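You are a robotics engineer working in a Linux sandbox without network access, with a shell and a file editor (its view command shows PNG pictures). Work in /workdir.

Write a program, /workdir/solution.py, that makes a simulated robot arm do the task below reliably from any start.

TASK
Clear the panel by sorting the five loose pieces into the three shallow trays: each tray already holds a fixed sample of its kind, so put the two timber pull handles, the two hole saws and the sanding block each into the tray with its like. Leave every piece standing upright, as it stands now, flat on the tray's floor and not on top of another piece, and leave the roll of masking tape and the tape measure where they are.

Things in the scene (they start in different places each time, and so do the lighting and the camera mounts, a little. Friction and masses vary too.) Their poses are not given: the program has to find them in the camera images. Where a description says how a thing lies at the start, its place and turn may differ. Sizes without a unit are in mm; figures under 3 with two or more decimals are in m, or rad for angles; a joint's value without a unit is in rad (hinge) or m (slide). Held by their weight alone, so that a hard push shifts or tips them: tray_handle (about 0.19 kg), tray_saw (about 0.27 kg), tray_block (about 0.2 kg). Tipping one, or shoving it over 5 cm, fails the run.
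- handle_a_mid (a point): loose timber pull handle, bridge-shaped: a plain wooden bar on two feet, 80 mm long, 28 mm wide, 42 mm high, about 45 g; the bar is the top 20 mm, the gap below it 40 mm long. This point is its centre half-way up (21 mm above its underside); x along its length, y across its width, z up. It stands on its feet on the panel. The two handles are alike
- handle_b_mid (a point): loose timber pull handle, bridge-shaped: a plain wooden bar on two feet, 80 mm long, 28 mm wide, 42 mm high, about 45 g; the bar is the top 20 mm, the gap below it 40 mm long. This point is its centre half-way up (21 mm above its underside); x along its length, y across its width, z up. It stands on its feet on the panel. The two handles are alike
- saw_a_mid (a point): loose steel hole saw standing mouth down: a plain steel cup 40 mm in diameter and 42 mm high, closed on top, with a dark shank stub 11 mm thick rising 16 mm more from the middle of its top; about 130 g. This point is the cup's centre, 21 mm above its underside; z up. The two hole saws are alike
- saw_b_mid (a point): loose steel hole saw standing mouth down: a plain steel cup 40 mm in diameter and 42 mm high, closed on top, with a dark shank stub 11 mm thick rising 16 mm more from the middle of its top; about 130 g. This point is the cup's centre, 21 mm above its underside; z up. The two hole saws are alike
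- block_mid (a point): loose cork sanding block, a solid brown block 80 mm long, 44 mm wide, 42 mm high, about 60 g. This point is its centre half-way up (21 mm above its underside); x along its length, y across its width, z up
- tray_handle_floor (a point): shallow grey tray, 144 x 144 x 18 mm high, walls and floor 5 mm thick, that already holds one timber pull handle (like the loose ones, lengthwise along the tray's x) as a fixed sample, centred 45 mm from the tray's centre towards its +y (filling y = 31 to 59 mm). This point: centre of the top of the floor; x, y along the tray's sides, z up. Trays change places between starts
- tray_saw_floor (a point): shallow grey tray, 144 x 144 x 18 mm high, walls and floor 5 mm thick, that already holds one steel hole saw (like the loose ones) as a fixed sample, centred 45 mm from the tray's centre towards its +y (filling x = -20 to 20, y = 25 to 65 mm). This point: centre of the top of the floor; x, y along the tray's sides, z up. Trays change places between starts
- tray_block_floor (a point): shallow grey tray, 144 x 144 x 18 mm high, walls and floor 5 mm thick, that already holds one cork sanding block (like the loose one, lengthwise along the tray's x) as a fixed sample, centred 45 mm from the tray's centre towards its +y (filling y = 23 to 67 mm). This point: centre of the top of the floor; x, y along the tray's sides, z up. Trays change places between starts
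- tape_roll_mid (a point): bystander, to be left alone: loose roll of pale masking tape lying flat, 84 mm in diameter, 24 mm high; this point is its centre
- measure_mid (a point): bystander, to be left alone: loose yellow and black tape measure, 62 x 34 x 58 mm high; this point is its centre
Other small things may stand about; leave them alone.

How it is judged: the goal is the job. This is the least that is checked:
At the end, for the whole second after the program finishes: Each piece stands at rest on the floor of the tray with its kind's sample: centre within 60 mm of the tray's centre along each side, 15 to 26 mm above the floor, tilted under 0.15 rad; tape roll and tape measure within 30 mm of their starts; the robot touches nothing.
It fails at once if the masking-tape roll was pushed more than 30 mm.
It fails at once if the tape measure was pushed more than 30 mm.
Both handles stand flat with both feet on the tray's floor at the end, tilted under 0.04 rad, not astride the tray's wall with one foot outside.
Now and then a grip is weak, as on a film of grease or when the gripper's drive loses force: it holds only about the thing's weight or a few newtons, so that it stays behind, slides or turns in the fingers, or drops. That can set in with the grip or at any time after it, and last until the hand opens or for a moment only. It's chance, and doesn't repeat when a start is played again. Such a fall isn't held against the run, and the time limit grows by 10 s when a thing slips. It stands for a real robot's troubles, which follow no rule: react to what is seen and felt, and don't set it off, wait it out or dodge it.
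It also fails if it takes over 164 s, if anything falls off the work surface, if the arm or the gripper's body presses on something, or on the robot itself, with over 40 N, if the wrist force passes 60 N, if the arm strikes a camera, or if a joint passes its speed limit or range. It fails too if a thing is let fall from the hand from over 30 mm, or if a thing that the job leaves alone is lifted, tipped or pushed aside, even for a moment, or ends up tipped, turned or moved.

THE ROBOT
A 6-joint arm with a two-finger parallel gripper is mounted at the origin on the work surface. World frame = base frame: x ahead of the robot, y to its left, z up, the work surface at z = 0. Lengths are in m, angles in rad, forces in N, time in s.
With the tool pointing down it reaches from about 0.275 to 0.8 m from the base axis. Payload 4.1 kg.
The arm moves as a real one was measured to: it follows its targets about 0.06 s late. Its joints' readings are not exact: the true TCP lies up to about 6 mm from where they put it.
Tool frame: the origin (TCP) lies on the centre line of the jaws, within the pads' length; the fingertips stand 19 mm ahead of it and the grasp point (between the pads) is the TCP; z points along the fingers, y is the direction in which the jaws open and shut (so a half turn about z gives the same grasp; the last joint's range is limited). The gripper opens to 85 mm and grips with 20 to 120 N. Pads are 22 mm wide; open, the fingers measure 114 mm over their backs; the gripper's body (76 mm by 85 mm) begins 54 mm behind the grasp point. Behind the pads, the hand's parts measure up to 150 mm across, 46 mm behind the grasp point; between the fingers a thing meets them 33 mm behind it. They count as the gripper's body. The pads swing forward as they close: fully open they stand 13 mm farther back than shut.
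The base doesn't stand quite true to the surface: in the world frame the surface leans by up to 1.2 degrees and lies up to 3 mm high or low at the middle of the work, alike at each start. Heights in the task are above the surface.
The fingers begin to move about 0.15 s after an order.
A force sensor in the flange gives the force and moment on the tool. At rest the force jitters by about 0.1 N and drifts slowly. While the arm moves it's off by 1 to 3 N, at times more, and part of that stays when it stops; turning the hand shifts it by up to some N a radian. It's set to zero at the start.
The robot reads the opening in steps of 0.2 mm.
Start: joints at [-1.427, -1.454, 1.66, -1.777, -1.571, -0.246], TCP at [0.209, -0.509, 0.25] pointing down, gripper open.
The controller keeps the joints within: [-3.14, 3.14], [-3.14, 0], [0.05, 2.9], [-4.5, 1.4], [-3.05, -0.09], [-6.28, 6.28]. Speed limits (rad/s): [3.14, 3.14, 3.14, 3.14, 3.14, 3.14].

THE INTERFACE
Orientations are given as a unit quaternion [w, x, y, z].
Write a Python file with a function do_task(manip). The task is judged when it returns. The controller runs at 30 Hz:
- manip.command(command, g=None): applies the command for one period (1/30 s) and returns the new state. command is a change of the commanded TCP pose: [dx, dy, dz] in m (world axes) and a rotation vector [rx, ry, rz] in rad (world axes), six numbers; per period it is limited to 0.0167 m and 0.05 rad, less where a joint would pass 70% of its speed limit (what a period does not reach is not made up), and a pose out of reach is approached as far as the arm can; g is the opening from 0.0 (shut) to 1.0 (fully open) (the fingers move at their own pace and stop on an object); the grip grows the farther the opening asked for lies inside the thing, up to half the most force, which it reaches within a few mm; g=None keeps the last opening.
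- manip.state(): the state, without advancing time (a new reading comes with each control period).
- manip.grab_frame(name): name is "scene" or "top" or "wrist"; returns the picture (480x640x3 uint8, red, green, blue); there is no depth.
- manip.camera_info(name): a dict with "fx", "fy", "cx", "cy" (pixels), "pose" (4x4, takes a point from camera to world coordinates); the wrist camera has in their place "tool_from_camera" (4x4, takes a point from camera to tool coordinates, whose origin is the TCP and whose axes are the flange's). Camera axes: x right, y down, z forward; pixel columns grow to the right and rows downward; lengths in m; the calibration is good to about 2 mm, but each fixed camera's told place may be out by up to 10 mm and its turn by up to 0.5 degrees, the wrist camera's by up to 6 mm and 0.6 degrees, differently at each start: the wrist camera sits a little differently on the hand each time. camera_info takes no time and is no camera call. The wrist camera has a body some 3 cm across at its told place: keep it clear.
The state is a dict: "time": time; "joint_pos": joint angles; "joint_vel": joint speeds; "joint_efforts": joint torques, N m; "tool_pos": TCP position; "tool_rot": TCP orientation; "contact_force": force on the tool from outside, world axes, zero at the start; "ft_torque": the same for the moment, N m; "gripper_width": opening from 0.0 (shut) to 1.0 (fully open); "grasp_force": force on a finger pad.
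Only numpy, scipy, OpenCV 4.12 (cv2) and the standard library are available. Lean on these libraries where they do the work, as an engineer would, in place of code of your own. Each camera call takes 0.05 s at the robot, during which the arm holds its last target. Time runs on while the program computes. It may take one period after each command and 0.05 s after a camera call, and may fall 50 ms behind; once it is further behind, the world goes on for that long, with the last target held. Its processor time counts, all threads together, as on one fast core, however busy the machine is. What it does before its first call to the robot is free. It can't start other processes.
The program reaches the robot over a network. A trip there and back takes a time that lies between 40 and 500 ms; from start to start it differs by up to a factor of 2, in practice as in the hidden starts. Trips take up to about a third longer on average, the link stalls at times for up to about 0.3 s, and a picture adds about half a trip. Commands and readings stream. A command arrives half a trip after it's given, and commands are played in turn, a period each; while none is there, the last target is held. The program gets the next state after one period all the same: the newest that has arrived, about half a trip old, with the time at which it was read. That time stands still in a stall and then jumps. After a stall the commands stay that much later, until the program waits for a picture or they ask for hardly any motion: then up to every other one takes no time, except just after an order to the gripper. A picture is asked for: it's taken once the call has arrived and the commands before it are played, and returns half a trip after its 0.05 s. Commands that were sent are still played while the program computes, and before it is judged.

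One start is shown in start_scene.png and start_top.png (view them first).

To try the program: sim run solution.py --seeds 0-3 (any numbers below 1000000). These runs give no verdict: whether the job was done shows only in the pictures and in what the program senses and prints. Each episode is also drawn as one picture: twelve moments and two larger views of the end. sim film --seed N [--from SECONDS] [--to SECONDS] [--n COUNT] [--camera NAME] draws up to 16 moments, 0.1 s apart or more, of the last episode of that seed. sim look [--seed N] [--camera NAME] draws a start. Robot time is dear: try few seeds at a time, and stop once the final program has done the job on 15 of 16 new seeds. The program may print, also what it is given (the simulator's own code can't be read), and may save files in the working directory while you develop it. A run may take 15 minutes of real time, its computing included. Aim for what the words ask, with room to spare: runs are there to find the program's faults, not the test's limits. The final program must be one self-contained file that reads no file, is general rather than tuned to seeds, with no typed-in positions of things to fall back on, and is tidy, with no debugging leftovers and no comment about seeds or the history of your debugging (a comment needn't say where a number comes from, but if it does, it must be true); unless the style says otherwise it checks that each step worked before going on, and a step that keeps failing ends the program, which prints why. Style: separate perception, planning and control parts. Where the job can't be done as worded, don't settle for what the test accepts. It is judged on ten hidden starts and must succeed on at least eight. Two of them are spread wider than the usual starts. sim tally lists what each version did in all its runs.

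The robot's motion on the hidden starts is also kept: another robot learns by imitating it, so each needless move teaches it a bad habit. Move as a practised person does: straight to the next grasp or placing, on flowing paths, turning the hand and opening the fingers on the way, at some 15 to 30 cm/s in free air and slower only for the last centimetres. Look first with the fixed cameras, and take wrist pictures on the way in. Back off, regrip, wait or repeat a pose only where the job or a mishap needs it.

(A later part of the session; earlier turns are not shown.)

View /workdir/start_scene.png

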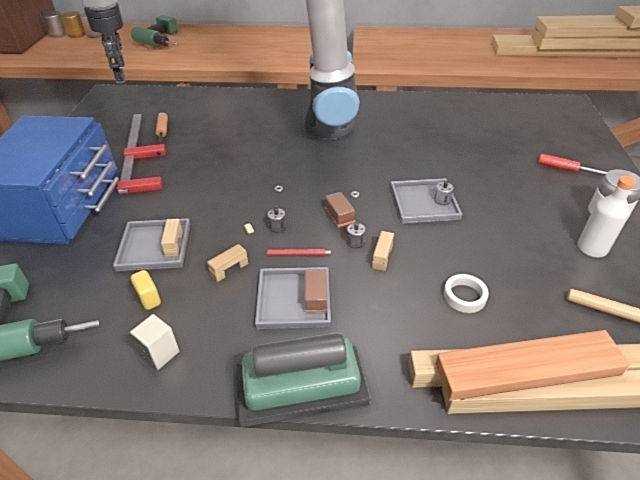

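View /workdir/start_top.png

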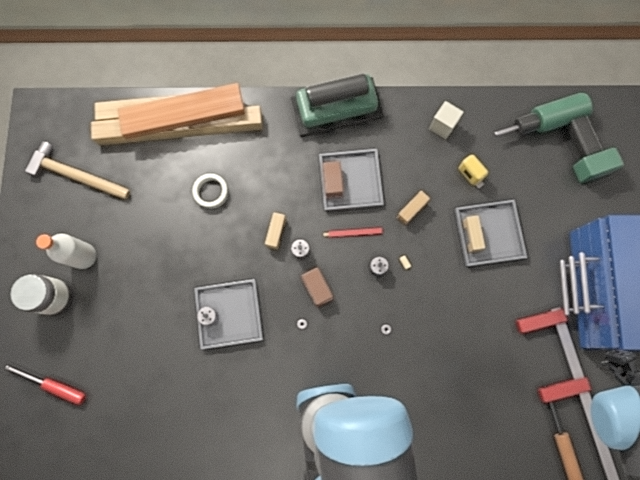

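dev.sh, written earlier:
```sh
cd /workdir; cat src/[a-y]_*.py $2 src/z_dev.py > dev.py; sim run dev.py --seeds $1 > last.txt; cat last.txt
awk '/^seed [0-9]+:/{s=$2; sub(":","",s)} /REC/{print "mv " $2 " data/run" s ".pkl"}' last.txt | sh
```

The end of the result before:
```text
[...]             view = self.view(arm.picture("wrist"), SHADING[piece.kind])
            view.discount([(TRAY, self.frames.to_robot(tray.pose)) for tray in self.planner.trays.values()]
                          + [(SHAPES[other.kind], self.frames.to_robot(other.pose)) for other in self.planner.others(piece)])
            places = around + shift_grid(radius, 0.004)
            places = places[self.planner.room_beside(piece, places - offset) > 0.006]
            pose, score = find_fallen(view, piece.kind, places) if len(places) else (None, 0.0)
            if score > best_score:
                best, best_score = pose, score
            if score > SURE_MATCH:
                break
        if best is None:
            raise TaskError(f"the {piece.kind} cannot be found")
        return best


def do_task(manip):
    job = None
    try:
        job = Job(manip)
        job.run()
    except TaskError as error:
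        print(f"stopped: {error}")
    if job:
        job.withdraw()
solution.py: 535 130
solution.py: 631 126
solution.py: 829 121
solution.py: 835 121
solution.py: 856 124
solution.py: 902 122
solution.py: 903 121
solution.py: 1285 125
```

```bash
cd /workdir; python3 - <<'E'
import pickle,glob
exec(''.join(open(f).read() for f in sorted(glob.glob('/workdir/src/[a-f]_*.py'))))
np.set_printoptions(precision=3,suppress=True)
H={'handle':[],'block':[]}
for s in range(64):
    d=pickle.load(open(f'/workdir/data/s{s}.pkl','rb')); C=FixedCameras(d,{n:d[n+'_i'] for n in ('top','scene')}); C.trays()
    for p in C.pieces():
        if p.kind!='saw' and p.score>.55:
            a,b=C.top.colour(p.pose),C.scene.colour(pose_of(C.disagreement)@p.pose)
            H[p.kind].append([(a[1]-a[2])/(a[0]-a[2]),(b[1]-b[2])/(b[0]-b[2]),max((a[1]-a[2])/a[1],(b[1]-b[2])/b[1]),(a[0]-a[2])/(a[0]+20)])
for k,v in H.items(): print(k,len(v),np.min(v,0),np.max(v,0))
E
sed -n '560,965p' solution.py
```

```text
handle 191 [0.452 0.418 0.166 0.201] [0.909 0.955 0.245 0.35 ]
block 128 [0.306   nan 0.121 0.157] [0.375   nan 0.193 0.341]


def open_pads():
    """The sharp edges of the two pads, fully open, in the tool frame."""
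    edges, boxes = [], []
    for side in (1, -1):
        inner, outer = 42.5 * side, 49 * side
        edges += [((11, outer, -31), (11, outer, 2.5)), ((11, inner, 2.5), (11, outer, 2.5)),
                  ((11, inner, -31), (11, outer, -31)), ((9, inner, 6), (-9, inner, 6)),
                  ((-11, inner, 4), (-11, inner, -14))]
        boxes.append([(-11, min(inner, outer), -31), (11, max(inner, outer), 2.5)])
    return Shape(edges, boxes, spacing=1.2)


def fingers(opening):
    """What the fingers hide, in the hand frame."""
    gap, tip = 500 * opening, -1000 * tip_ahead(opening)
    boxes = [[(-10, gap + 1, tip + 1), (10, gap + 10, tip + 44)], [(-12, gap - 2, tip + 44), (12, gap + 50, tip + 70)]]
    mirrored = [[(x0, -y1, z0), (x1, -y0, z1)] for (x0, y0, z0), (x1, y1, z1) in boxes]
    return Solid(boxes + mirrored)


class WristCamera:
    """Measures things close up, in the robot's frame."""

    def __init__(self, info, image):
        """Correct the camera's told place from where a picture shows the open pads."""
        self.info = info
        view, pads = View(image, info, info["tool_from_camera"], 1.0), open_pads()
        shifts = np.array(list(itertools.product(np.arange(-7, 8) / 1000, repeat=3)))
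        error = view.search(pads, [np.eye(4)], shifts[np.linalg.norm(shifts, axis=1) < 0.0085])
        error = view.refine(pads, error, (0.004, 0.004, 0.004, 0.006, 0.006, 0.006), (4, 3, 2, 2))
        if view.score(pads, error) < 0.5:
            print("the pads are unclear in the wrist picture: using the camera's told place")
            error = np.eye(4)
        self.mount = TOOL_IN_HAND @ np.linalg.inv(error) @ info["tool_from_camera"]

    def view(self, image, hand, opening, shading=1.0):
        view = View(image, self.info, hand @ self.mount, 1.2, shading)
        view.occluders.append((fingers(opening), hand))
        return view


def locate(view, shape, guess, radius, height_doubt, freedom=SLIDE_AND_LIFT):
    """The pose of a thing near the guess, and the score of the match."""
    yaws = [-0.06, -0.03, 0, 0.03, 0.06]
    rough = view.refine(shape, view.search(shape, spun(guess, yaws), shift_grid(radius, 0.002)), SLIDE, (4, 3))
    ray = (view.eye - rough[:3, 3]) / (view.eye[2] - rough[2, 3])
    fits = []
    for lift in (-0.010, -0.005, 0, 0.005, 0.010):
        pose = view.search(shape, [pose_of(lift * ray) @ rough], shift_grid(0.008, 0.001))
        pose = view.refine(shape, pose, freedom, (3, 2))
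        fits.append((pose, view.score(shape, pose)))
    return max(fits, key=lambda fit: fit[1] - 0.01 * ((fit[0] - guess)[2, 3] / height_doubt) ** 2)


def between_jaws(pose):
    """A piece's pose in the hand once the jaws have centred and squared it."""
    return pose_of(pose[:3, 3] * [1, 0, 1]) @ turned([0, np.arctan2(pose[0, 2], pose[2, 2]), 0])


def locate_held(view, shape, gripped):
    """The pose in the hand of a piece that may have slid or turned since it was gripped.

    The view is counted from the hand's frame.
    """
    steady = view.search(shape, [gripped], np.outer(np.arange(-0.003, 0.0031, 0.0005), [1, 0, 0]))
    steady = view.refine(shape, steady, (0.002, 0.0005, 0.0005, 0, 0.005, 0.005), (4, 3, 2))
    slides = np.array(list(itertools.product(np.arange(-0.008, 0.0081, 0.001), [0], np.arange(-0.022, 0.007, 0.002))))
    moved = view.search(shape, [gripped @ turned([0, pitch, 0]) for pitch in np.arange(-0.56, 0.57, 0.08)], slides)
    moved = view.refine(shape, moved, (0.002, 0.0005, 0.002, 0, 0.04, 0.005), (4, 3, 2))
    if view.score(shape, moved) > view.score(shape, steady) + 0.05 + min(0.6 * tilt_of(moved @ np.linalg.inv(gripped)), 0.17):
        return between_jaws(moved)
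    return between_jaws(steady)


def sandpaper_down(view, pose):
    """The block looks much the same on its side, but for a brighter, redder strip along one edge."""
    lanes = np.r_[-0.021:-0.010:0.002, 0.011:0.022:0.002]
    tone = np.array([[1, 0, 0], [1, 0, -1]]).T
    gain = np.array([view.colour(pose, [y]) @ tone for y in lanes]) / np.maximum(view.colour(pose) @ tone, 1)
    strip = (gain > [1.12, 1.35]).all(1)
    return pose @ turned([np.sign(lanes[strip][0]) * np.pi / 2, 0, 0]) if strip.any() else pose


def find_fallen(view, kind, places):
    """The likeliest pose of a piece that may lie any way up at one of the places, and its score."""
    shape, vague = SHAPES[kind], copy.copy(view)
    vague.direction = cv2.GaussianBlur(view.direction, (0, 0), 2.5)
    centre = places.mean(0)

    def settle(pose, freedom):
        pose = view.search(shape, spun(pose, [-0.08, 0, 0.08]), shift_grid(0.009, 0.0015))
        pose = view.refine(shape, pose, freedom, (6, 4, 3, 2))
        count = len(view.outline(shape, pose)[0])
        return pose, view.score(shape, pose) * min(count / 60, 1), count

    fits = []
    for rest, yaw_range in RESTS[kind]:
        for first in range(0, yaw_range, 90):
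            yaws = np.radians(np.arange(first, min(first + 90, yaw_range), 10))
            rough = vague.search(shape, spun(pose_of(centre + [0, 0, TRAY_FLOOR / 2]) @ rest, yaws), places - centre)
            fits.append(settle(rough, SLIDE))
    fits.sort(key=lambda fit: 0.05 * tilt_of(fit[0]) / np.pi - fit[1])
    leans = [turned(size * np.array(axis)) for size in (-0.35, -0.18, 0.18, 0.35) for axis in ((1, 0, 0), (0, 1, 0))]
    leaning = max((settle(pose_of([0, 0, 0.006]) @ pose @ lean, TUMBLE) for pose, _, _ in fits[:2] for lean in leans),
                  key=lambda fit: fit[1])
    # A lean has to explain more of the picture, not merely hide the faint edges.
    flat = fits[0]
    pose, score, _ = leaning if leaning[1] > flat[1] + 0.07 and leaning[1] * leaning[2] > flat[1] * flat[2] else flat
    return (sandpaper_down(view, pose) if kind == "block" else pose), score


class Registration:
    """The slowly varying offset from the fixed cameras' map to the robot's frame."""

    def __init__(self):
        self.normal = np.diag(1 / np.array([0.015, 0.015, 0.015]) ** 2)
        self.sums = np.zeros((3, 3))

    @staticmethod
    def terms(pose):
        return np.array([1, pose[0, 3] - np.mean(REACH), pose[1, 3]])

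    def add(self, mapped, measured):
        terms = self.terms(mapped) / 0.002
        self.normal += np.outer(terms, terms)
        self.sums += np.outer(terms, (measured - mapped)[:3, 3] / 0.002)

    def offset(self, pose):
        return self.terms(pose) @ np.linalg.solve(self.normal, self.sums)

    def doubt(self, pose):
        """The likely error of a mapped place."""
        return np.sqrt(self.terms(pose) @ np.linalg.solve(self.normal, self.terms(pose)) + 0.002 ** 2)

    def to_robot(self, pose):
        return pose_of(self.offset(pose)) @ pose

    def to_map(self, pose):
        return pose_of(-self.offset(pose)) @ pose


# ======================================================================================
# Planning (in the fixed cameras' map; costs are in seconds)
# ======================================================================================

GRIP_HEIGHT = 0.017          # TCP above a piece's centre: the fingertips stay above the trays' rims
RELEASE_GAP = 0.006          # between each pad and the piece after letting go
GREATEST_LEAN = 1.15         # of the hand when it stands a piece up
TURN_COST = 0.5              # per rad of the hand
SLOTS = {                    # (x, y, yaw) in the tray, and a cost for the tighter ones
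    "handle": [(side * 0.030, -0.018, np.pi / 2, 0.0) for side in (-1, 1)],
    "saw": [(side * 0.035, -0.019, 0.0, 0.0) for side in (-1, 1)],
    "block": [(0.0, -0.029, 0.0, 0.0), (0.0, -0.022, np.pi / 2, 4.0)]
    + [(side * 0.017, -0.026, 0.0, 0.6) for side in (-1, 1)]
    + [(side * 0.013, -0.026, side * 0.25, 1.0) for side in (-1, 1)],
}
# The outline from above, with a margin, of the knuckles, the gripper's body and the wrist camera.
HAND_OUTLINE = np.array([(x, y, 0) for x in (-0.022, 0, 0.022) for y in (-0.08, 0.08)]
                        + [(x, y, 0) for x in (-0.042, 0.042) for y in (-0.045, 0.045)]
                        + [(0.097, y, 0) for y in (0.002, -0.038)])


@dataclass
class Grasp:
    hand: np.ndarray         # the hand's pose in the map
    width: float             # of the piece between the pads
    opening: float
    cost: float = 0.0


@dataclass
class Placing:
    slot: np.ndarray         # the piece's pose in the tray's frame
    hand: np.ndarray         # the hand's pose in the map
    cost: float


def finger_points(opening):
    across = opening / 2 + np.array([0, 0.007, 0.0145])
    return np.array(list(itertools.product([-0.011, 0, 0.011], np.r_[across, -across], [0])))


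def room_from(thing, points):
    """Distance from points to a piece, seen from above; negative inside it."""
    local = apply(np.linalg.inv(pose_of(thing.pose[:3, 3], yaw_of(thing.pose))), points)[..., :2]
    if thing.kind == "saw":
        return np.linalg.norm(local, axis=-1) - WIDTH["saw"] / 2
    return box_distance(local, (LENGTH / 2, WIDTH[thing.kind] / 2))


def box_distance(local, half_size):
    beyond = np.abs(local) - half_size
    return np.linalg.norm(np.maximum(beyond, 0), axis=-1) + np.minimum(beyond.max(-1), 0)


def crowding(room):
    """The cost of passing this close to something."""
    return 0.3 * (np.maximum(0.015 - room, 0) / 0.005) ** 2


def turn_to(hand, yaw):
    """The shorter turn from the hand's present yaw that does not wind the wrist up."""
    bearing = np.arctan2(hand[1, 3], hand[0, 3])
    turn = wrap(yaw_of(hand) - yaw)
    return turn if abs(yaw + turn - bearing) < 1.6 * np.pi else turn - np.sign(turn) * 2 * np.pi


def toppled(piece):
    """Is the piece tilted so that upright jaws would not square it?"""
    return tilt_of(piece.pose) > 0.5 or (piece.kind != "saw" and abs(piece.pose[2, 1]) > 0.2)


def stands_inside(kind, pose):
    """Does a piece with this pose in a tray's frame stand on the floor, clear of the walls?"""
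    if kind == "saw":
        extent = np.abs(pose[:2, 3]) + WIDTH[kind] / 2
    else:
        extent = np.abs(pose[:2, 3]) + np.abs(pose[:2, :2]) @ [LENGTH / 2, WIDTH[kind] / 2]
    return extent.max() < TRAY_INNER_HALF + 0.001 and tilt_of(pose) < 0.1 and abs(pose[2, 3] - HALF_HEIGHT) < 0.009


class Planner:
    def __init__(self, trays, loose, clutter):
        self.trays, self.loose, self.clutter = trays, loose, clutter
        self.placed, self.bumps = [], []
        self.samples = [Thing(kind, tray.pose @ SAMPLE_IN_TRAY) for kind, tray in trays.items()]

    def others(self, piece):
        return [other for other in self.samples + self.placed + self.loose if other is not piece]

    def room_beside(self, piece, points):
        """Distance from points to anything that stands on the panel, other than the piece and the trays."""
        return np.min([self.clutter.room(points)] + [room_from(other, points) for other in self.others(piece)], axis=0)

    def put_away(self, piece, pose):
        piece.pose = pose
        self.loose.remove(piece)
        self.placed.append(piece)

    def stands_well(self, piece):
        """Is the piece properly in its tray, leaving room for another that is still to come?"""
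        in_frame = np.linalg.inv(self.trays[piece.kind].pose) @ piece.pose
        if not stands_inside(piece.kind, in_frame):
            return False
        return sum(other.kind == piece.kind for other in self.loose) == 1 or bool(self.free_slots(piece.kind, [piece]))

    def free_slots(self, kind, inside):
        """The slots of a tray that are clear of the things inside it."""
        half = ((WIDTH[kind] if kind == "saw" else LENGTH) / 2, WIDTH[kind] / 2)
        footprint = np.array(list(itertools.product(np.linspace(-1, 1, 7), [-1, 0, 1], [0]))) * [*half, 0]
        return [(x, y, yaw, cost) for x, y, yaw, cost in SLOTS[kind]
                if all(room_from(other, apply(self.trays[kind].pose @ pose_of([x, y, 0], yaw), footprint)).min()
                       > (0.024 if kind == "handle" else 0.010) for other in inside if other not in self.samples)]

    def body_cost(self, hand):
        """The cost of the hand's upper parts coming near bulky things, or where they bumped before."""
        repeats = sum(distance(hand, bump) < 0.025 and abs(wrap(yaw_of(hand) - yaw_of(bump), np.pi)) < 0.6
                      for bump in self.bumps)
        return 2 * crowding(self.clutter.room(apply(hand, HAND_OUTLINE), "bulky").min()) + 10 * repeats

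    def grasps(self, piece):
        """Candidate grasps, costed against all that stays, and their costs against each loose piece."""
        width, upright = WIDTH[piece.kind], pose_of(piece.pose[:3, 3], yaw_of(piece.pose))
        if piece.kind == "saw":
            ways = [(0.0, yaw) for yaw in np.radians(np.arange(0, 360, 15))]
        else:
            ways = list(itertools.product([0, -0.008, 0.008, -0.016, 0.016], [0, np.pi]))
        options = [Grasp(upright @ pose_of([shift, 0, GRIP_HEIGHT], yaw), width, width + 2 * gap, 50 * abs(shift) + cost)
                   for shift, yaw in ways for gap, cost in ((0.010, 0.0), (0.006, 0.6))]
        tips = np.array([apply(option.hand, finger_points(option.opening)) for option in options])
        to_clutter = self.clutter.room(tips).min(1)
        to_trays = np.min([np.abs(box_distance(apply(np.linalg.inv(tray.pose), tips)[..., :2], TRAY_HALF - 0.0025))
                           for tray in self.trays.values()], axis=(0, 2))
        costs = 2 * crowding(to_clutter) + 0.2 * crowding(to_trays) + [self.body_cost(option.hand) for option in options]
        costs += sum(crowding(room_from(other, tips).min(1)) for other in self.samples + self.placed)
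        for option, cost, room in zip(options, costs, np.minimum(to_clutter, to_trays)):
            option.cost += cost + 10 * abs(option.hand[:3, 1] @ piece.pose[:3, 2])
            if room < 0.008:
                option.hand[2, 3] += 0.005
        return options, {other: crowding(room_from(other, tips).min(1)) for other in self.loose if other is not piece}

    def next_grasp(self, position, yaw):
        """The first piece of the cheapest order for those left, and its grasp."""
        grasps = {piece: self.grasps(piece) for piece in self.loose}

        def costs(piece, others):
            options, against = grasps[piece]
            return sum((against[other] for other in others), np.array([option.cost for option in options]))

        def order_cost(order):
            stops = [position] + [self.trays[piece.kind].pose[:2, 3] for piece in order]
            return sum(np.linalg.norm(piece.pose[:2, 3] - stop) / TRAVEL_SPEED + costs(piece, order[i + 1:]).min()
                       for i, (piece, stop) in enumerate(zip(order, stops)))

        piece, *others = min(itertools.permutations(self.loose), key=lambda order: (not order[0].fallen, order_cost(order)))
        options = grasps[piece][0]
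        turns = np.array([abs(turn_to(option.hand, yaw)) for option in options])
        return piece, options[np.argmin(costs(piece, others) + TURN_COST * turns)]

    def placing(self, piece, held, position, yaw):
        """The best free place in the piece's tray, given the piece's pose in the hand."""
        tray, opening = self.trays[piece.kind], WIDTH[piece.kind] + 2 * RELEASE_GAP
        inside = [other for other in self.others(piece) if in_tray(other.pose, tray.pose)]
        spins = np.radians(np.arange(0, 360, 15 if piece.kind == "saw" else 180))
        options = []
        for (x, y, slot_yaw, cost), spin in itertools.product(self.free_slots(piece.kind, inside), spins):
            slot = pose_of([x, y, HALF_HEIGHT], slot_yaw + spin)
            hand = tray.pose @ slot @ np.linalg.inv(held)
            tips = apply(hand, finger_points(opening))
            cost += sum(crowding(room_from(other, tips).min()) for other in inside)
            cost += 2 * crowding(self.clutter.room(tips).min())
            cost += self.body_cost(hand) + 0.1 * crowding(self.clutter.room(apply(hand, HAND_OUTLINE)).min())
            cost += TURN_COST * abs(turn_to(hand, yaw)) + np.linalg.norm(hand[:2, 3] - position) / TRAVEL_SPEED
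            options.append(Placing(slot, hand, cost))
        if not options:
            raise TaskError(f"no free place is left in the {piece.kind} tray")
        return min(options, key=lambda option: option.cost)

    def leaning_grasp(self, piece):
        """A grasp on a toppled piece from which leaning the hand the other way stands it up."""
        tilt, up = tilt_of(piece.pose), piece.pose[:3, 2]
        if tilt > GREATEST_LEAN + 0.75:
            raise TaskError(f"the {piece.kind} lies upside down")
        yaw, width = np.arctan2(up[1], up[0]), WIDTH[piece.kind]
        if piece.kind != "saw":
            axis = np.abs(piece.pose[2, :2]).argmin()
            yaw += wrap(np.arctan2(piece.pose[1, axis], piece.pose[0, axis]) + np.pi / 2 - yaw, np.pi)
            width = (LENGTH, width)[axis]
        pitch = max(0.27 * tilt, tilt - GREATEST_LEAN)
        hand = pose_of(piece.pose[:3, 3] + 0.010 * up + [0, 0, 0.007], yaw) @ turned([0, pitch, 0])
        grasp = Grasp(hand, width, min(width + 0.016, FULL_OPENING))
        tips = apply(hand, finger_points(grasp.opening))
        if self.room_beside(piece, tips).min() < -0.002:
            raise TaskError(f"there is no room to take hold of the toppled {piece.kind}")
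        return grasp

    def bare_spot(self, piece, held):
        """Where to stand a toppled piece up: the leaning hand's pose there, and the piece's."""
        lean = turned([0, -np.arctan2(held[0, 2], held[2, 2]), 0])
        stood = lean @ held
        under_piece = np.array(list(itertools.product(np.arange(-0.08, 0.041, 0.02), np.arange(-0.06, 0.061, 0.02), [0])))
        under_hand = np.array(list(itertools.product(np.arange(-0.18, -0.05, 0.03), np.arange(-0.08, 0.081, 0.04), [0])))
        # The hand leans sideways or outwards: leaning towards the base would swing the wrist down.
        spots = [pose_of([reach * np.cos(bearing), reach * np.sin(bearing), HALF_HEIGHT - stood[2, 3]], bearing + turn)
                 for reach in np.arange(0.33, 0.67, 0.025) for bearing in np.arange(-0.9, 0.91, 0.06)
                 for turn in (-2.5, -2.1, -1.7, 1.7, 2.1, 2.5) if reach - 0.24 * np.cos(turn) < REACH[1] - 0.07]
        low, high = (np.array([apply(spot, points) for spot in spots]) for points in (under_piece, under_hand))
        wrists = np.array([apply(spot, np.array([-0.23, 0, 0])) for spot in spots])
        room = np.min([self.clutter.room(low, "any").min(1), self.room_beside(piece, np.hstack([low, high])).min(1),
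                       self.clutter.room(wrists, "bulky") - 0.12], axis=0)
        costs = 3 * crowding(room - 0.005) + [distance(spot, piece.pose) / TRAVEL_SPEED for spot in spots]
        if room[costs.argmin()] < 0.005:
            raise TaskError(f"there is no bare spot on which to stand the {piece.kind} up")
        hand = spots[costs.argmin()] @ lean
        return hand, pose_of((hand @ held)[:3, 3], yaw_of(hand @ held))


# ======================================================================================
# Control
# ======================================================================================

PERIOD = 1 / 30
ACCELERATION, TURN_SPEED, TURN_ACCELERATION = 1.2, 1.15, 5.0
SAFE_HEIGHT = 0.14
LOOK_HEIGHT = 0.072          # above a grasp or a placing; a held piece then clears everything
ARCH = 0.018                 # extra height on the way between two such points
CREEP_SPEED, CREEP_GAP, CREEP_BEYOND = 0.015, 0.004, 0.007
CREEP_LEAD = 0.002           # the target's greatest lead on the reading: caps the force at any delay
WARY_WAY, WARY_SPEED = 0.026, 0.02
TOUCH_FORCE, BUMP_FORCE, FIRM_GRIP = 3.0, 15.0, 12.0
SQUEEZE = 0.010              # the opening asked for lies this far inside the piece


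class Leg:
    """A smooth change of (x, y, z, yaw, pitch).  Legs that overlap in time blend into one path."""

    def __init__(self, change, start=0.0, least=0.0, speed=TRAVEL_SPEED):
        self.change, self.start = np.array(change, float), start
        self.duration, self.ramp = max(least, PERIOD), np.pi * speed / (2 * ACCELERATION)
        for size, top, acceleration in ((np.linalg.norm(self.change[:3]), speed, ACCELERATION),
                                        (np.linalg.norm(self.change[3:]), TURN_SPEED, TURN_ACCELERATION)):
            cruising = size / top + self.ramp if size > top * self.ramp else 0.0
            self.duration = max(self.duration, cruising, min(np.sqrt(2 * np.pi * size / acceleration), 2 * self.ramp))
        self.ramp = self.duration / 2 if least else min(self.ramp, self.duration / 2)

    @property
    def end(self):
        return self.start + self.duration

    def at(self, time):
        def covered(t):
            speeding = np.clip(t, 0, self.ramp)
            return (speeding - self.ramp / np.pi * np.sin(np.pi * speeding / self.ramp)) / 2 + max(t - self.ramp, 0)

        cruise = self.duration - self.ramp
        return self.change * (covered(time - self.start) - covered(time - self.start - cruise)) / cruise


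def vertical(rise):
    return [0, 0, rise, 0, 0]


class Arm:
    """Streams targets for the hand: the tool's frame with z up when the fingers point down."""
<stdin>:10: RuntimeWarning: invalid value encountered in scalar divide
```

```bash
cd /workdir && cat src/a_head.py src/b_fit.py src/c_survey.py
```

```bash
cd /workdir && cat src/d_wrist.py src/e_plan.py
```

```bash
cd /workdir && cat src/f_ctrl.py src/g_job.py; cat dev.sh; sim tally
```

```text
"""Sort two pull handles, two hole saws and a sanding block into the trays holding their like.

Perception fits edge models of the known shapes to the pictures: the fixed cameras give the
layout, the wrist camera the last millimetres.  Planning chooses the order, grasps and tray
places that leave the hand room and keep the path short.  Control streams blended moves and
sets each piece down by touch.  Lengths are in m, angles in rad, forces in N.
"""
import copy
import itertools
from collections import Counter
from dataclasses import dataclass

import cv2
import numpy as np
from scipy import ndimage
from scipy.spatial.transform import Rotation

cv2.setNumThreads(1)

LOOSE_COUNT = {"handle": 2, "saw": 2, "block": 1}
WIDTH = {"handle": 0.028, "saw": 0.040, "block": 0.044}
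LENGTH, HALF_HEIGHT = 0.080, 0.021
TRAY_HALF, TRAY_INNER_HALF, TRAY_FLOOR, TRAY_RIM = 0.072, 0.067, 0.005, 0.018
FULL_OPENING = 0.085
REACH = (0.275, 0.80)
TRAVEL_SPEED = 0.28
TOOL_IN_HAND = np.diag([1.0, -1.0, -1.0, 1.0])
CLOSE_BY = 0.5               # only the wrist camera comes nearer to a thing than this


class TaskError(Exception):
    """A step failed for good."""


# ======================================================================================
# Geometry of the things and of the hand
# ======================================================================================

def pose_of(position, yaw=0.0):
    pose = np.eye(4)
    pose[:2, :2] = [[np.cos(yaw), -np.sin(yaw)], [np.sin(yaw), np.cos(yaw)]]
    pose[:3, 3] = position
    return pose


def turned(rotvec):
    pose = np.eye(4)
    pose[:3, :3] = Rotation.from_rotvec(rotvec).as_matrix()
    return pose


def yaw_of(pose):
    return np.arctan2(pose[1, 0], pose[0, 0])


def tilt_of(pose):
    return np.arccos(np.clip(pose[2, 2], -1, 1))


def wrap(angle, period=2 * np.pi):
    return (angle + period / 2) % period - period / 2


def apply(pose, points):
    return points @ pose[:3, :3].T + pose[:3, 3]


def distance(pose, other):
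    """Distance between two poses as seen from above."""
    return np.linalg.norm((pose - other)[:2, 3])


def loop(corners):
    return list(zip(corners, corners[1:] + corners[:1]))


def prism(profile, half_width):
    """Edges of an (x, z) profile extruded along y."""
    near = [(x, -half_width, z) for x, z in profile]
    far = [(x, half_width, z) for x, z in profile]
    return loop(near) + loop(far) + list(zip(near, far))


def rectangle(x, y, z):
    return loop([(-x, -y, z), (x, -y, z), (x, y, z), (-x, y, z)])


class Solid:
    """The boxes that fill a thing, given in mm about its own origin."""

    def __init__(self, boxes):
        self.boxes = np.array(boxes, float) / 1000

    def corners(self, grow=0.0):
        """The eight corners of each box."""
        return np.array([list(itertools.product(*(box + [[-grow], [grow]]).T)) for box in self.boxes])

    def hides(self, points, eye, grow=-0.0004):
        """Which points (in the shape's frame) does it hide from the eye?"""
        ray = (eye - points)[:, None] + 1e-9
        low = (self.boxes[:, 0] - grow - points[:, None]) / ray
        high = (self.boxes[:, 1] + grow - points[:, None]) / ray
        enter, leave = np.minimum(low, high).max(2), np.maximum(low, high).min(2)
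        return ((enter < leave) & (leave > 0)).any(1)


class Shape(Solid):
    """A solid with straight sharp edges, also given in mm."""

    def __init__(self, edges, boxes, spacing=4.0):
        super().__init__(boxes)
        points, tangents = [], []
        for start, end in np.array(edges, float):
            length = np.linalg.norm(end - start)
            count = max(int(length / spacing), 1)
            points.append(start + np.outer(np.linspace(0, 1, count + 2)[1:-1], end - start))
            tangents.append(np.tile((end - start) / length, (count, 1)))
        self.points, self.tangents = np.vstack(points) / 1000, np.vstack(tangents)

    def outline(self, eye):
        """Points and directions of the edges seen from the eye."""
        seen = ~self.hides(self.points, eye)
        return self.points[seen], self.tangents[seen]


def rim(radius, height, count, eye, whole):
    """Points and directions round an upright cylinder: all round, or where it faces the eye."""
    angle = np.linspace(0, 2 * np.pi, count, endpoint=False)
    radial = np.c_[np.cos(angle), np.sin(angle), 0 * angle]
    radial = radial[(radial @ eye > radius) | whole]
    return radial * radius + [0, 0, height], np.c_[-radial[:, 1], radial[:, 0], radial[:, 2]]


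def flanks(radius, heights, eye, shares=(-1, 1)):
    """Points and directions along an upright cylinder, at shares of the way round to its outline."""
    graze = np.arccos(radius / max(np.hypot(eye[0], eye[1]), radius))
    angles = np.arctan2(eye[1], eye[0]) + graze * np.array(shares)
    points = np.array([(radius * np.cos(angle), radius * np.sin(angle), z) for angle in angles for z in heights])
    return points, np.tile([0.0, 0.0, 1.0], (len(points), 1))


class Saw(Solid):
    """A cup with a stub on top.  Which of its edges tell most depends on where it is seen from."""
    RADIUS, STUB_RADIUS, STUB_TOP = 0.0195, 0.0055, 0.037

    def __init__(self):
        super().__init__([[(-19, -19, -21), (19, 19, 21)], [(-5.5, -5.5, 21), (5.5, 5.5, 37)]])
        self.cup = Solid([[(-18, -18, -21), (18, 18, 21)]])

    def outline(self, eye):
        close, overhead = np.linalg.norm(eye) < CLOSE_BY, eye[2] / np.linalg.norm(eye)
        from_side = close and overhead < 0.75
        if from_side:  # the toothed mouth is ragged, while the steel is streaked lengthwise
            parts = [rim(self.RADIUS, HALF_HEIGHT, 28, eye, overhead > 0.3),
                     flanks(self.RADIUS, np.linspace(-0.014, 0.018, 14), eye),
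                     flanks(self.RADIUS, np.linspace(-0.012, 0.016, 4), eye, (-0.4, 0, 0.4))]
        else:
            parts = [rim(self.RADIUS, HALF_HEIGHT, 48, eye, True), rim(self.RADIUS, -HALF_HEIGHT, 48, eye, False)]
            if overhead < 0.95:
                parts.append(flanks(self.RADIUS, np.linspace(-0.017, 0.017, 9), eye))
        if close:
            for points, tangents in (rim(self.STUB_RADIUS, self.STUB_TOP, 14, eye, overhead > 0.3),
                                     flanks(self.STUB_RADIUS, np.linspace(0.024, 0.035, 9 if from_side else 3), eye)):
                seen = ~self.cup.hides(points, eye)
                parts.append((points[seen], tangents[seen]))
        return tuple(np.vstack(column) for column in zip(*parts))


class Block(Solid):
    """A box with rounded edges, whose outline therefore depends on where it is seen from."""

    def __init__(self):
        super().__init__([[(-40, -22, -21), (40, 22, 21)]])
        self.from_above = Shape(rectangle(39.9, 21.9, 18.2) + rectangle(40, 22, -21),
                                [[(-39.9, -21.9, -21), (39.9, 21.9, 18.2)]])
        self.from_side = Shape(prism([(-40, -21), (40, -21), (40, 21), (-40, 21)], 20),
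                               [[(-40, -20, -21), (40, 20, 21)]])

    def outline(self, eye):
        side_on = np.linalg.norm(eye) < CLOSE_BY and abs(eye[1]) > 0.9 * eye[2]
        return (self.from_side if side_on else self.from_above).outline(eye)


# The handle's top edges are rounded, so its outline lies a little below its top.
HANDLE = Shape(prism([(-40, -21), (-20, -21), (-20, 1), (20, 1), (20, -21), (40, -21), (40, 20), (-40, 20)], 13.9),
               [[(-40, -13.9, 1), (40, 13.9, 20)], [(-40, -13.9, -21), (-20, 13.9, 20)],
                [(20, -13.9, -21), (40, 13.9, 20)]])
SHAPES = {"handle": HANDLE, "block": Block(), "saw": Saw()}
TRAY = Shape(rectangle(72, 72, 13) + rectangle(67, 67, 13),
             [[(-72, -72, -5), (-67, 72, 13)], [(67, -72, -5), (72, 72, 13)],
              [(-72, -72, -5), (72, -67, 13)], [(-72, 67, -5), (72, 72, 13)]], spacing=5.0)
SAMPLE_IN_TRAY = pose_of([0, 0.045, HALF_HEIGHT])


def tip_ahead(opening):
    """How far the fingertips stand ahead of the TCP; they swing back as they open."""
    return 0.019 - 0.013 * (opening / FULL_OPENING) ** 2.5


# ======================================================================================
# Perception
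# ======================================================================================

def sample(image, pixels):
    """Bilinear look-up at an (n, m, 2) array of pixel positions."""
    return cv2.remap(image, pixels.astype(np.float32), None, cv2.INTER_LINEAR)


class View:
    """A picture, its camera, and the picture's edges."""

    def __init__(self, image, info, pose, blur, shading=1.0):
        self.image, self.pose = image, pose
        self.matrix = np.array([[info["fx"], 0, info["cx"]], [0, info["fy"], info["cy"]], [0, 0, 1]])
        self.occluders = []
        mix = np.float32([[0.33, 0.34, 0.33], [1.0, 0.0, -1.0]])
        grey, tint = cv2.split(cv2.GaussianBlur(cv2.transform(image.astype(np.float32), mix), (0, 0), blur))
        planes = cv2.merge([grey * np.float32(shading), tint * 200 / (grey + 40)])
        self.gx = cv2.Sobel(planes, cv2.CV_32F, 1, 0, scale=1 / 8)
        self.gy = cv2.Sobel(planes, cv2.CV_32F, 0, 1, scale=1 / 8)
        both = np.float32([[1, 1]])
        xx, yy, xy = (cv2.transform(p, both) for p in (self.gx * self.gx, self.gy * self.gy, self.gx * self.gy))
        energy = xx + yy + np.float32((3.3 / blur) ** 2)
        # Edge directions as doubled angles, saturating with contrast so that lighting matters little.
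        self.direction = cv2.merge([(xx - yy) / energy, 2 * xy / energy])

    @property
    def eye(self):
        return self.pose[:3, 3]

    def in_frame(self, frame):
        """The same view, with poses counted from the given frame."""
        view, inverse = copy.copy(self), np.linalg.inv(frame)
        view.pose, view.occluders = inverse @ self.pose, [(solid, inverse @ pose) for solid, pose in self.occluders]
        return view

    def project(self, points):
        rays = (points - self.eye) @ (self.pose[:3, :3] @ self.matrix.T)
        return rays[..., :2] / rays[..., 2:]

    def discount(self, known):
        """Play down the edges that known (solid, pose) pairs account for."""
        mask = np.zeros(self.image.shape[:2], np.uint8)
        for solid, pose in known:
            for corners in apply(pose, solid.corners(0.002)):
                if ((corners - self.eye) @ self.pose[:3, 2]).min() > 0.05:
                    cv2.fillConvexPoly(mask, cv2.convexHull(self.project(corners).astype(np.int32)), 1)
        self.direction[mask > 0] *= 0.3

    def outline(self, shape, pose):
        """World points, pixels and pixel normals of the shape's edges in sight."""
        points, tangents = shape.outline(apply(np.linalg.inv(pose), self.eye))
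        points, tangents = apply(pose, points), tangents @ pose[:3, :3].T
        pixels = self.project(points)
        along = self.project(points + 0.001 * tangents) - pixels
        length = np.linalg.norm(along, axis=1)
        keep = length > 0.35 * length.max()
        keep &= (pixels > 4).all(1) & (pixels < np.array(self.image.shape[1::-1]) - 5).all(1)
        for other, other_pose in self.occluders:
            inverse = np.linalg.inv(other_pose)
            keep &= ~other.hides(apply(inverse, points), apply(inverse, self.eye), grow=0.002)
        normals = np.c_[-along[keep, 1], along[keep, 0]] / length[keep, None]
        return points[keep], pixels[keep], normals

    def agreement(self, pixels, normals):
        """How well edges with these normals match the picture: 1 for all, about 0 for none."""
        doubled = np.c_[normals[:, 0] ** 2 - normals[:, 1] ** 2, 2 * normals[:, 0] * normals[:, 1]]
        found = sample(self.direction, pixels)
        return found.reshape(len(pixels), -1) @ doubled.ravel().astype(np.float32) / max(len(normals), 12)

    def score(self, shape, pose):
        _, pixels, normals = self.outline(shape, pose)
        return float(self.agreement(pixels[None], normals)[0]) if len(pixels) else 0.0

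    def search(self, shape, poses, shifts):
        """The best match among the poses, each moved by each of the shifts."""
        best, best_score = poses[0], -np.inf
        for pose in poses:
            points, _, normals = self.outline(shape, pose)
            if len(points) < 12:
                continue
            step = max(len(points) // 60, 1)
            scores = self.agreement(self.project(points[::step] + shifts[:, None]), normals[::step])
            if scores.max() > best_score:
                best, best_score = pose_of(shifts[scores.argmax()]) @ pose, scores.max()
        return best

    def edge_offsets(self, pixels, normals, reach):
        """Distance along each normal to the nearest strong edge, and a weight for it."""
        steps = np.arange(-reach - 0.5, reach + 0.6, 0.5)
        line = pixels[:, None] + steps[:, None] * normals[:, None]
        slope = np.linalg.norm(sample(self.gx, line) * normals[:, :1, None]
                               + sample(self.gy, line) * normals[:, 1:, None], axis=2)
        left, middle, right = slope[:, :-2], slope[:, 1:-1], slope[:, 2:]
        merit = (middle >= left) * (middle > right) * middle / (middle + 12) * np.exp(-(steps[1:-1] / reach) ** 2)
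        at = np.arange(len(pixels)), merit.argmax(1)
        fraction = (right[at] - left[at]) / (2 * np.maximum(2 * middle[at] - left[at] - right[at], 1e-6))
        weight = (merit[at] > 0) * middle[at] ** 2 / (middle[at] ** 2 + 9)
        return steps[1:-1][at[1]] + 0.5 * np.clip(fraction, -0.5, 0.5), weight

    def refine(self, shape, pose, freedom, reaches=(5, 4, 3, 2)):
        """Pull the outline onto the picture's edges.

        freedom holds the expected size of the six corrections: world shifts, then turns.
        """
        pose, freedom, total = pose.copy(), np.array(freedom, float), np.zeros(6)
        for reach in reaches:
            points, pixels, normals = self.outline(shape, pose)
            if len(points) < 12:
                break
            offsets, weight = self.edge_offsets(pixels, normals, reach)
            moved = self.project(points + 1e-4 * np.eye(3)[:, None]) - pixels
            by_shift = (moved * normals).sum(2).T / 1e-4
            jacobian = np.c_[by_shift, np.cross(points - pose[:3, 3], by_shift)] * freedom
            step = np.zeros(6)
            for _ in range(4):
                robust = 0.25 * weight / (1 + ((offsets - jacobian @ step) / (0.35 * reach)) ** 2)
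                weighted = jacobian.T * robust
                step = np.linalg.solve(weighted @ jacobian + np.eye(6), weighted @ offsets - total)
            total += step
            pose[:3, :3] = Rotation.from_rotvec((step * freedom)[3:]).as_matrix() @ pose[:3, :3]
            pose[:3, 3] += (step * freedom)[:3]
        return pose

    def colour(self, pose, lanes=(-0.005, 0, 0.005)):
        """Median colour of a piece's top, along lanes at these distances from its middle."""
        points = np.array(list(itertools.product(np.linspace(-0.024, 0.024, 9), lanes, [HALF_HEIGHT])))
        return np.median(sample(self.image, self.project(apply(pose, points))[None])[0].astype(float), axis=0)


def shift_grid(radius, step):
    line = np.arange(-round(radius / step), round(radius / step) + 1) * step
    shifts = np.array(list(itertools.product(line, line, [0.0])))
    return shifts[np.linalg.norm(shifts, axis=1) <= radius + step / 2]


def spun(pose, yaws):
    """The pose turned about the vertical through its own origin."""
    return [pose_of(pose[:3, 3], yaw) @ pose_of(-pose[:3, 3]) @ pose for yaw in yaws]


class Grid:
    """The work area as a metric picture: rows run along x, columns along y."""
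    ORIGIN = np.array([0.10, -0.70])
    EXTENT = np.array([0.78, 1.40])

    def __init__(self, cell):
        self.cell = cell
        self.size = tuple(int(n) for n in np.round(self.EXTENT / cell))

    def picture(self, view, height):
        """What the view shows on the level plane at that height."""
        rays = np.array([[0, self.cell, self.ORIGIN[0]], [self.cell, 0, self.ORIGIN[1]], [0, 0, height]])
        rays[:, 2] -= view.eye
        return cv2.warpPerspective(view.image, view.matrix @ view.pose[:3, :3].T @ rays, self.size[::-1],
                                   flags=cv2.INTER_LINEAR | cv2.WARP_INVERSE_MAP,
                                   borderMode=cv2.BORDER_REPLICATE).astype(np.float32)

    def cells(self, points):
        return (points[..., :2] - self.ORIGIN) / self.cell

    def stencil(self, radius, yaw=0.0):
        """Coordinates of a square patch's cells in a frame turned by yaw."""
        count = round(radius / self.cell)
        x, y = np.mgrid[-count:count + 1, -count:count + 1] * self.cell
        return x * np.cos(yaw) + y * np.sin(yaw), y * np.cos(yaw) - x * np.sin(yaw)

    def peaks(self, responses, yaws, least, count, apart, height):
        """Poses and strengths of the highest local maxima within reach, over all the turns tried."""
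        responses = np.array(responses)
        best = responses.max(0)
        highest = cv2.dilate(best, np.ones((int(apart / self.cell) | 1,) * 2, np.uint8))
        poses = []
        for row, column in sorted(np.argwhere((best == highest) & (best > least)), key=lambda at: -best[tuple(at)]):
            place = self.ORIGIN + self.cell * np.array([row, column])
            if REACH[0] - 0.02 < np.linalg.norm(place) < REACH[1] + 0.03:
                poses.append((pose_of([*place, height], yaws[responses[:, row, column].argmax()]), best[row, column]))
        return poses[:count]


FINE, COARSE = Grid(0.0025), Grid(0.004)
SLIDE = (0.005, 0.005, 0, 0, 0, 0.15)
SLIDE_AND_LIFT = (0.005, 0.005, 0.005, 0, 0, 0.15)
TUMBLE = (0.005, 0.005, 0.005, 0.05, 0.05, 0.15)


def propose_trays(top):
    """Square frames of edges."""
    grey = FINE.picture(top, TRAY_RIM).mean(2)
    gx, gy = (cv2.Sobel(grey, cv2.CV_32F, *order, scale=1 / 8) for order in ((0, 1), (1, 0)))
    energy = gx * gx + gy * gy + 25
    square, diagonal = (cv2.resize(part / energy, COARSE.size[::-1], interpolation=cv2.INTER_AREA)
                        for part in (gx * gx - gy * gy, 2 * gx * gy))
    yaws, responses = np.radians(np.arange(-45, 45, 6)), []
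    for yaw in yaws:
        x, y = np.abs(COARSE.stencil(0.10, yaw))
        rim = np.abs(np.maximum(x, y) - (TRAY_HALF + TRAY_INNER_HALF) / 2) < 0.005
        across_x = cv2.addWeighted(square, np.cos(2 * yaw), diagonal, np.sin(2 * yaw), 0)
        responses.append(cv2.filter2D(across_x, -1, (np.sign(x - y) * rim / rim.sum()).astype(np.float32)))
    return [pose for pose, _ in COARSE.peaks(responses, yaws, 0.1, 7, 0.16, TRAY_FLOOR)]


def propose_bars(top):
    """Patches of the colour of wood or cork, about the size of a handle or the block."""
    red, green, blue = cv2.split(COARSE.picture(top, 1.5 * HALF_HEIGHT))
    warm = np.clip(((red - blue) / (red + 20) - 0.10) / 0.08, 0, 1)
    warm *= (green - blue > 0.17 * (red - blue)) & (green - blue < 0.32 * green)
    yaws, responses = np.radians(np.arange(-90, 90, 15)), []
    for yaw in yaws:
        x, y = np.abs(COARSE.stencil(0.064, yaw))
        margin = np.maximum(x - 0.046, y - 0.027)
        inside, outside = (x < 0.039) & (y < 0.015), (margin > 0) & (margin < 0.008)
        responses.append(cv2.filter2D(warm, -1, (inside / inside.sum() - outside / outside.sum()).astype(np.float32)))
    return [pose for pose, _ in COARSE.peaks(responses, yaws, 0.45, 10, 0.05, HALF_HEIGHT)]


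def propose_saws(top):
    """Bright discs with a dark middle, each with its likeness."""
    grey = FINE.picture(top, 2 * HALF_HEIGHT).mean(2)
    radius = np.hypot(*FINE.stencil(0.025))
    disc = np.interp(radius, [0.004, 0.008, 0.013, 0.015, 0.018, 0.022], [0.1, 0.65, 0.65, 1, 1, 0]).astype(np.float32)
    match = np.pad(cv2.matchTemplate(grey, disc, cv2.TM_CCOEFF_NORMED), len(disc) // 2)
    spread = np.sqrt(np.maximum(cv2.blur(grey * grey, disc.shape) - cv2.blur(grey, disc.shape) ** 2, 0))
    return FINE.peaks([match * np.minimum(spread / 12, 1)], [0.0], 0.5, 8, 0.05, HALF_HEIGHT)


@dataclass(eq=False)
class Thing:
    """A piece or a tray: its kind and where it is believed to be."""
    kind: str
    pose: np.ndarray
    score: float = 0.0
    fallen: bool = False


class FixedCameras:
    """One picture from each fixed camera.  Poses come from the top one; the other confirms them."""

    def __init__(self, images, infos):
        self.top, self.scene = (View(images[name], infos[name], infos[name]["pose"], 0.7) for name in ("top", "scene"))
        self.disagreement, self.doubt = np.zeros(3), 0.04

    def fit(self, shape, poses, radius=0.008):
        """The fitted pose in each picture and the mean of the two scores."""
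        pose = self.top.refine(shape, self.top.search(shape, poses, shift_grid(radius, 0.0022)), SLIDE, (2, 1.5))
        other = self.scene.search(shape, [pose], self.disagreement + shift_grid(self.doubt, 0.0025))
        return pose, other, (self.top.score(shape, pose) + self.scene.score(shape, other)) / 2

    def trays(self):
        fits = [self.fit(TRAY, spun(pose, [-0.04, 0, 0.04])) for pose in propose_trays(self.top)]
        fits = sorted((fit for fit in fits if fit[2] > 0.45), key=lambda fit: -fit[2])[:3]
        if fits:
            self.disagreement = np.mean([(other - pose)[:3, 3] for pose, other, _ in fits], axis=0)
            self.doubt = 0.018
        return [pose for pose, _, _ in fits]

    def pieces(self):
        """Everything that looks like an upright piece, the likeliest first."""
        found = []
        for guess in propose_bars(self.top):
            other = pose_of(self.disagreement) @ guess
            red, green, blue = np.array([self.top.colour(guess), self.scene.colour(other)]).T
            if ((green - blue) / green).max() > 0.32:
                continue  # as yellow as the tape measure
            kind = "block" if (green[0] - blue[0]) < 0.405 * (red[0] - blue[0]) else "handle"
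            pose, _, score = self.fit(SHAPES[kind], spun(guess, np.radians(np.arange(-90, 90, 7.5))), 0.015)
            found.append(Thing(kind, pose, score))
        for guess, likeness in propose_saws(self.top):
            pose, _, score = self.fit(SHAPES["saw"], [guess])
            found.append(Thing("saw", pose, (score + likeness) / 2))
        distinct = []
        for thing in sorted(found, key=lambda thing: -thing.score):
            likely = thing.score > (0.55 if thing.kind == "saw" else 0.4)
            if likely and all(distance(thing.pose, kept.pose) > 0.025 for kept in distinct):
                distinct.append(thing)
        return distinct


def in_tray(pose, tray_pose, half=TRAY_HALF):
    return np.abs((np.linalg.inv(tray_pose) @ pose)[:2, 3]).max() < half


def survey(cameras):
    """The trays by kind, each turned so that its sample lies towards +y, and the loose pieces."""
    frames, pieces = cameras.trays(), cameras.pieces()
    if len(frames) < 3:
        raise TaskError(f"found {len(frames)} trays of 3")

    def with_sample(frame, kind):
        """How surely a tray holds a sample of this kind, and the tray's pose if it does."""
        options = []
        for pose in spun(frame, np.arange(4) * np.pi / 2):
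            there = [piece for piece in pieces if distance(pose @ SAMPLE_IN_TRAY, piece.pose) < 0.018]
            if there:
                options.append((1 + there[0].score if there[0].kind == kind else 0, pose))
            else:
                options.append((cameras.fit(SHAPES[kind], [pose @ SAMPLE_IN_TRAY], 0.004)[2], pose))
        return max(options, key=lambda option: option[0])

    table = [{kind: with_sample(frame, kind) for kind in SHAPES} for frame in frames]
    kinds = max(itertools.permutations(SHAPES), key=lambda order: sum(row[kind][0] for row, kind in zip(table, order)))
    trays = {kind: Thing(kind, row[kind][1], row[kind][0]) for row, kind in zip(table, kinds)}
    for tray in trays.values():
        if tray.score < 0.35:
            raise TaskError(f"found no tray with a sample {tray.kind}")
    loose = []
    for kind, count in LOOSE_COUNT.items():
        found = [piece for piece in pieces
                 if piece.kind == kind and not any(in_tray(piece.pose, tray.pose) for tray in trays.values())]
        if len(found) < count:
            raise TaskError(f"found {len(found)} loose {kind} of {count}")
        loose += found[:count]
    return trays, loose


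class Clutter:
    """Distance to whatever else stands about, from the top picture.

    Sorts: "bulky" things, things "standing" high enough to meet a finger, and "any" visible edge.
    """

    def __init__(self, top, known):
        picture = cv2.GaussianBlur(FINE.picture(top, 0.035), (0, 0), 0.8)
        brightest, darkest = picture.max(2), picture.min(2)
        coloured = ((brightest - darkest) > np.minimum(0.2 * (brightest + 20), 36)).astype(np.uint8)
        pale = (cv2.morphologyEx(darkest, cv2.MORPH_TOPHAT, np.ones((25, 25), np.uint8)) > 55).astype(np.uint8)
        pale[cv2.dilate(coloured, np.ones((5, 5), np.uint8)) > 0] = 0
        mask = cv2.morphologyEx(coloured, cv2.MORPH_OPEN, cv2.getStructuringElement(cv2.MORPH_ELLIPSE, (11, 11))) | pale
        for shape, pose in known:
            corners = apply(pose, shape.corners().reshape(-1, 3))
            corners = top.eye + (corners - top.eye) * (0.035 - top.eye[2]) / (corners[:, 2:] - top.eye[2])
            hull = cv2.convexHull(np.round(FINE.cells(corners)[:, ::-1]).astype(np.int32))
            cv2.fillConvexPoly(mask, hull, 0)
            cv2.polylines(mask, [hull], True, 0, 5)
        _, labels, stats, _ = cv2.connectedComponentsWithStats(cv2.morphologyEx(mask, cv2.MORPH_CLOSE, np.ones((7, 7), np.uint8)))
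        area = np.where(labels > 0, stats[labels, cv2.CC_STAT_AREA], 0) * FINE.cell ** 2
        marks = cv2.Canny(brightest.astype(np.uint8), 60, 110) > 0
        self.distances = {name: self.signed_distance(part)
                          for name, part in (("bulky", area > 0.008), ("standing", area > 0.0009), ("any", marks))}

    @staticmethod
    def signed_distance(mask):
        outside, inside = (cv2.distanceTransform(part.astype(np.uint8), cv2.DIST_L2, 5) for part in (~mask, mask))
        return (outside - np.minimum(inside, 4)) * FINE.cell

    def room(self, points, sort="standing"):
        cells = np.moveaxis(FINE.cells(points), -1, 0)
        return ndimage.map_coordinates(self.distances[sort], cells, order=1, mode="nearest")
```

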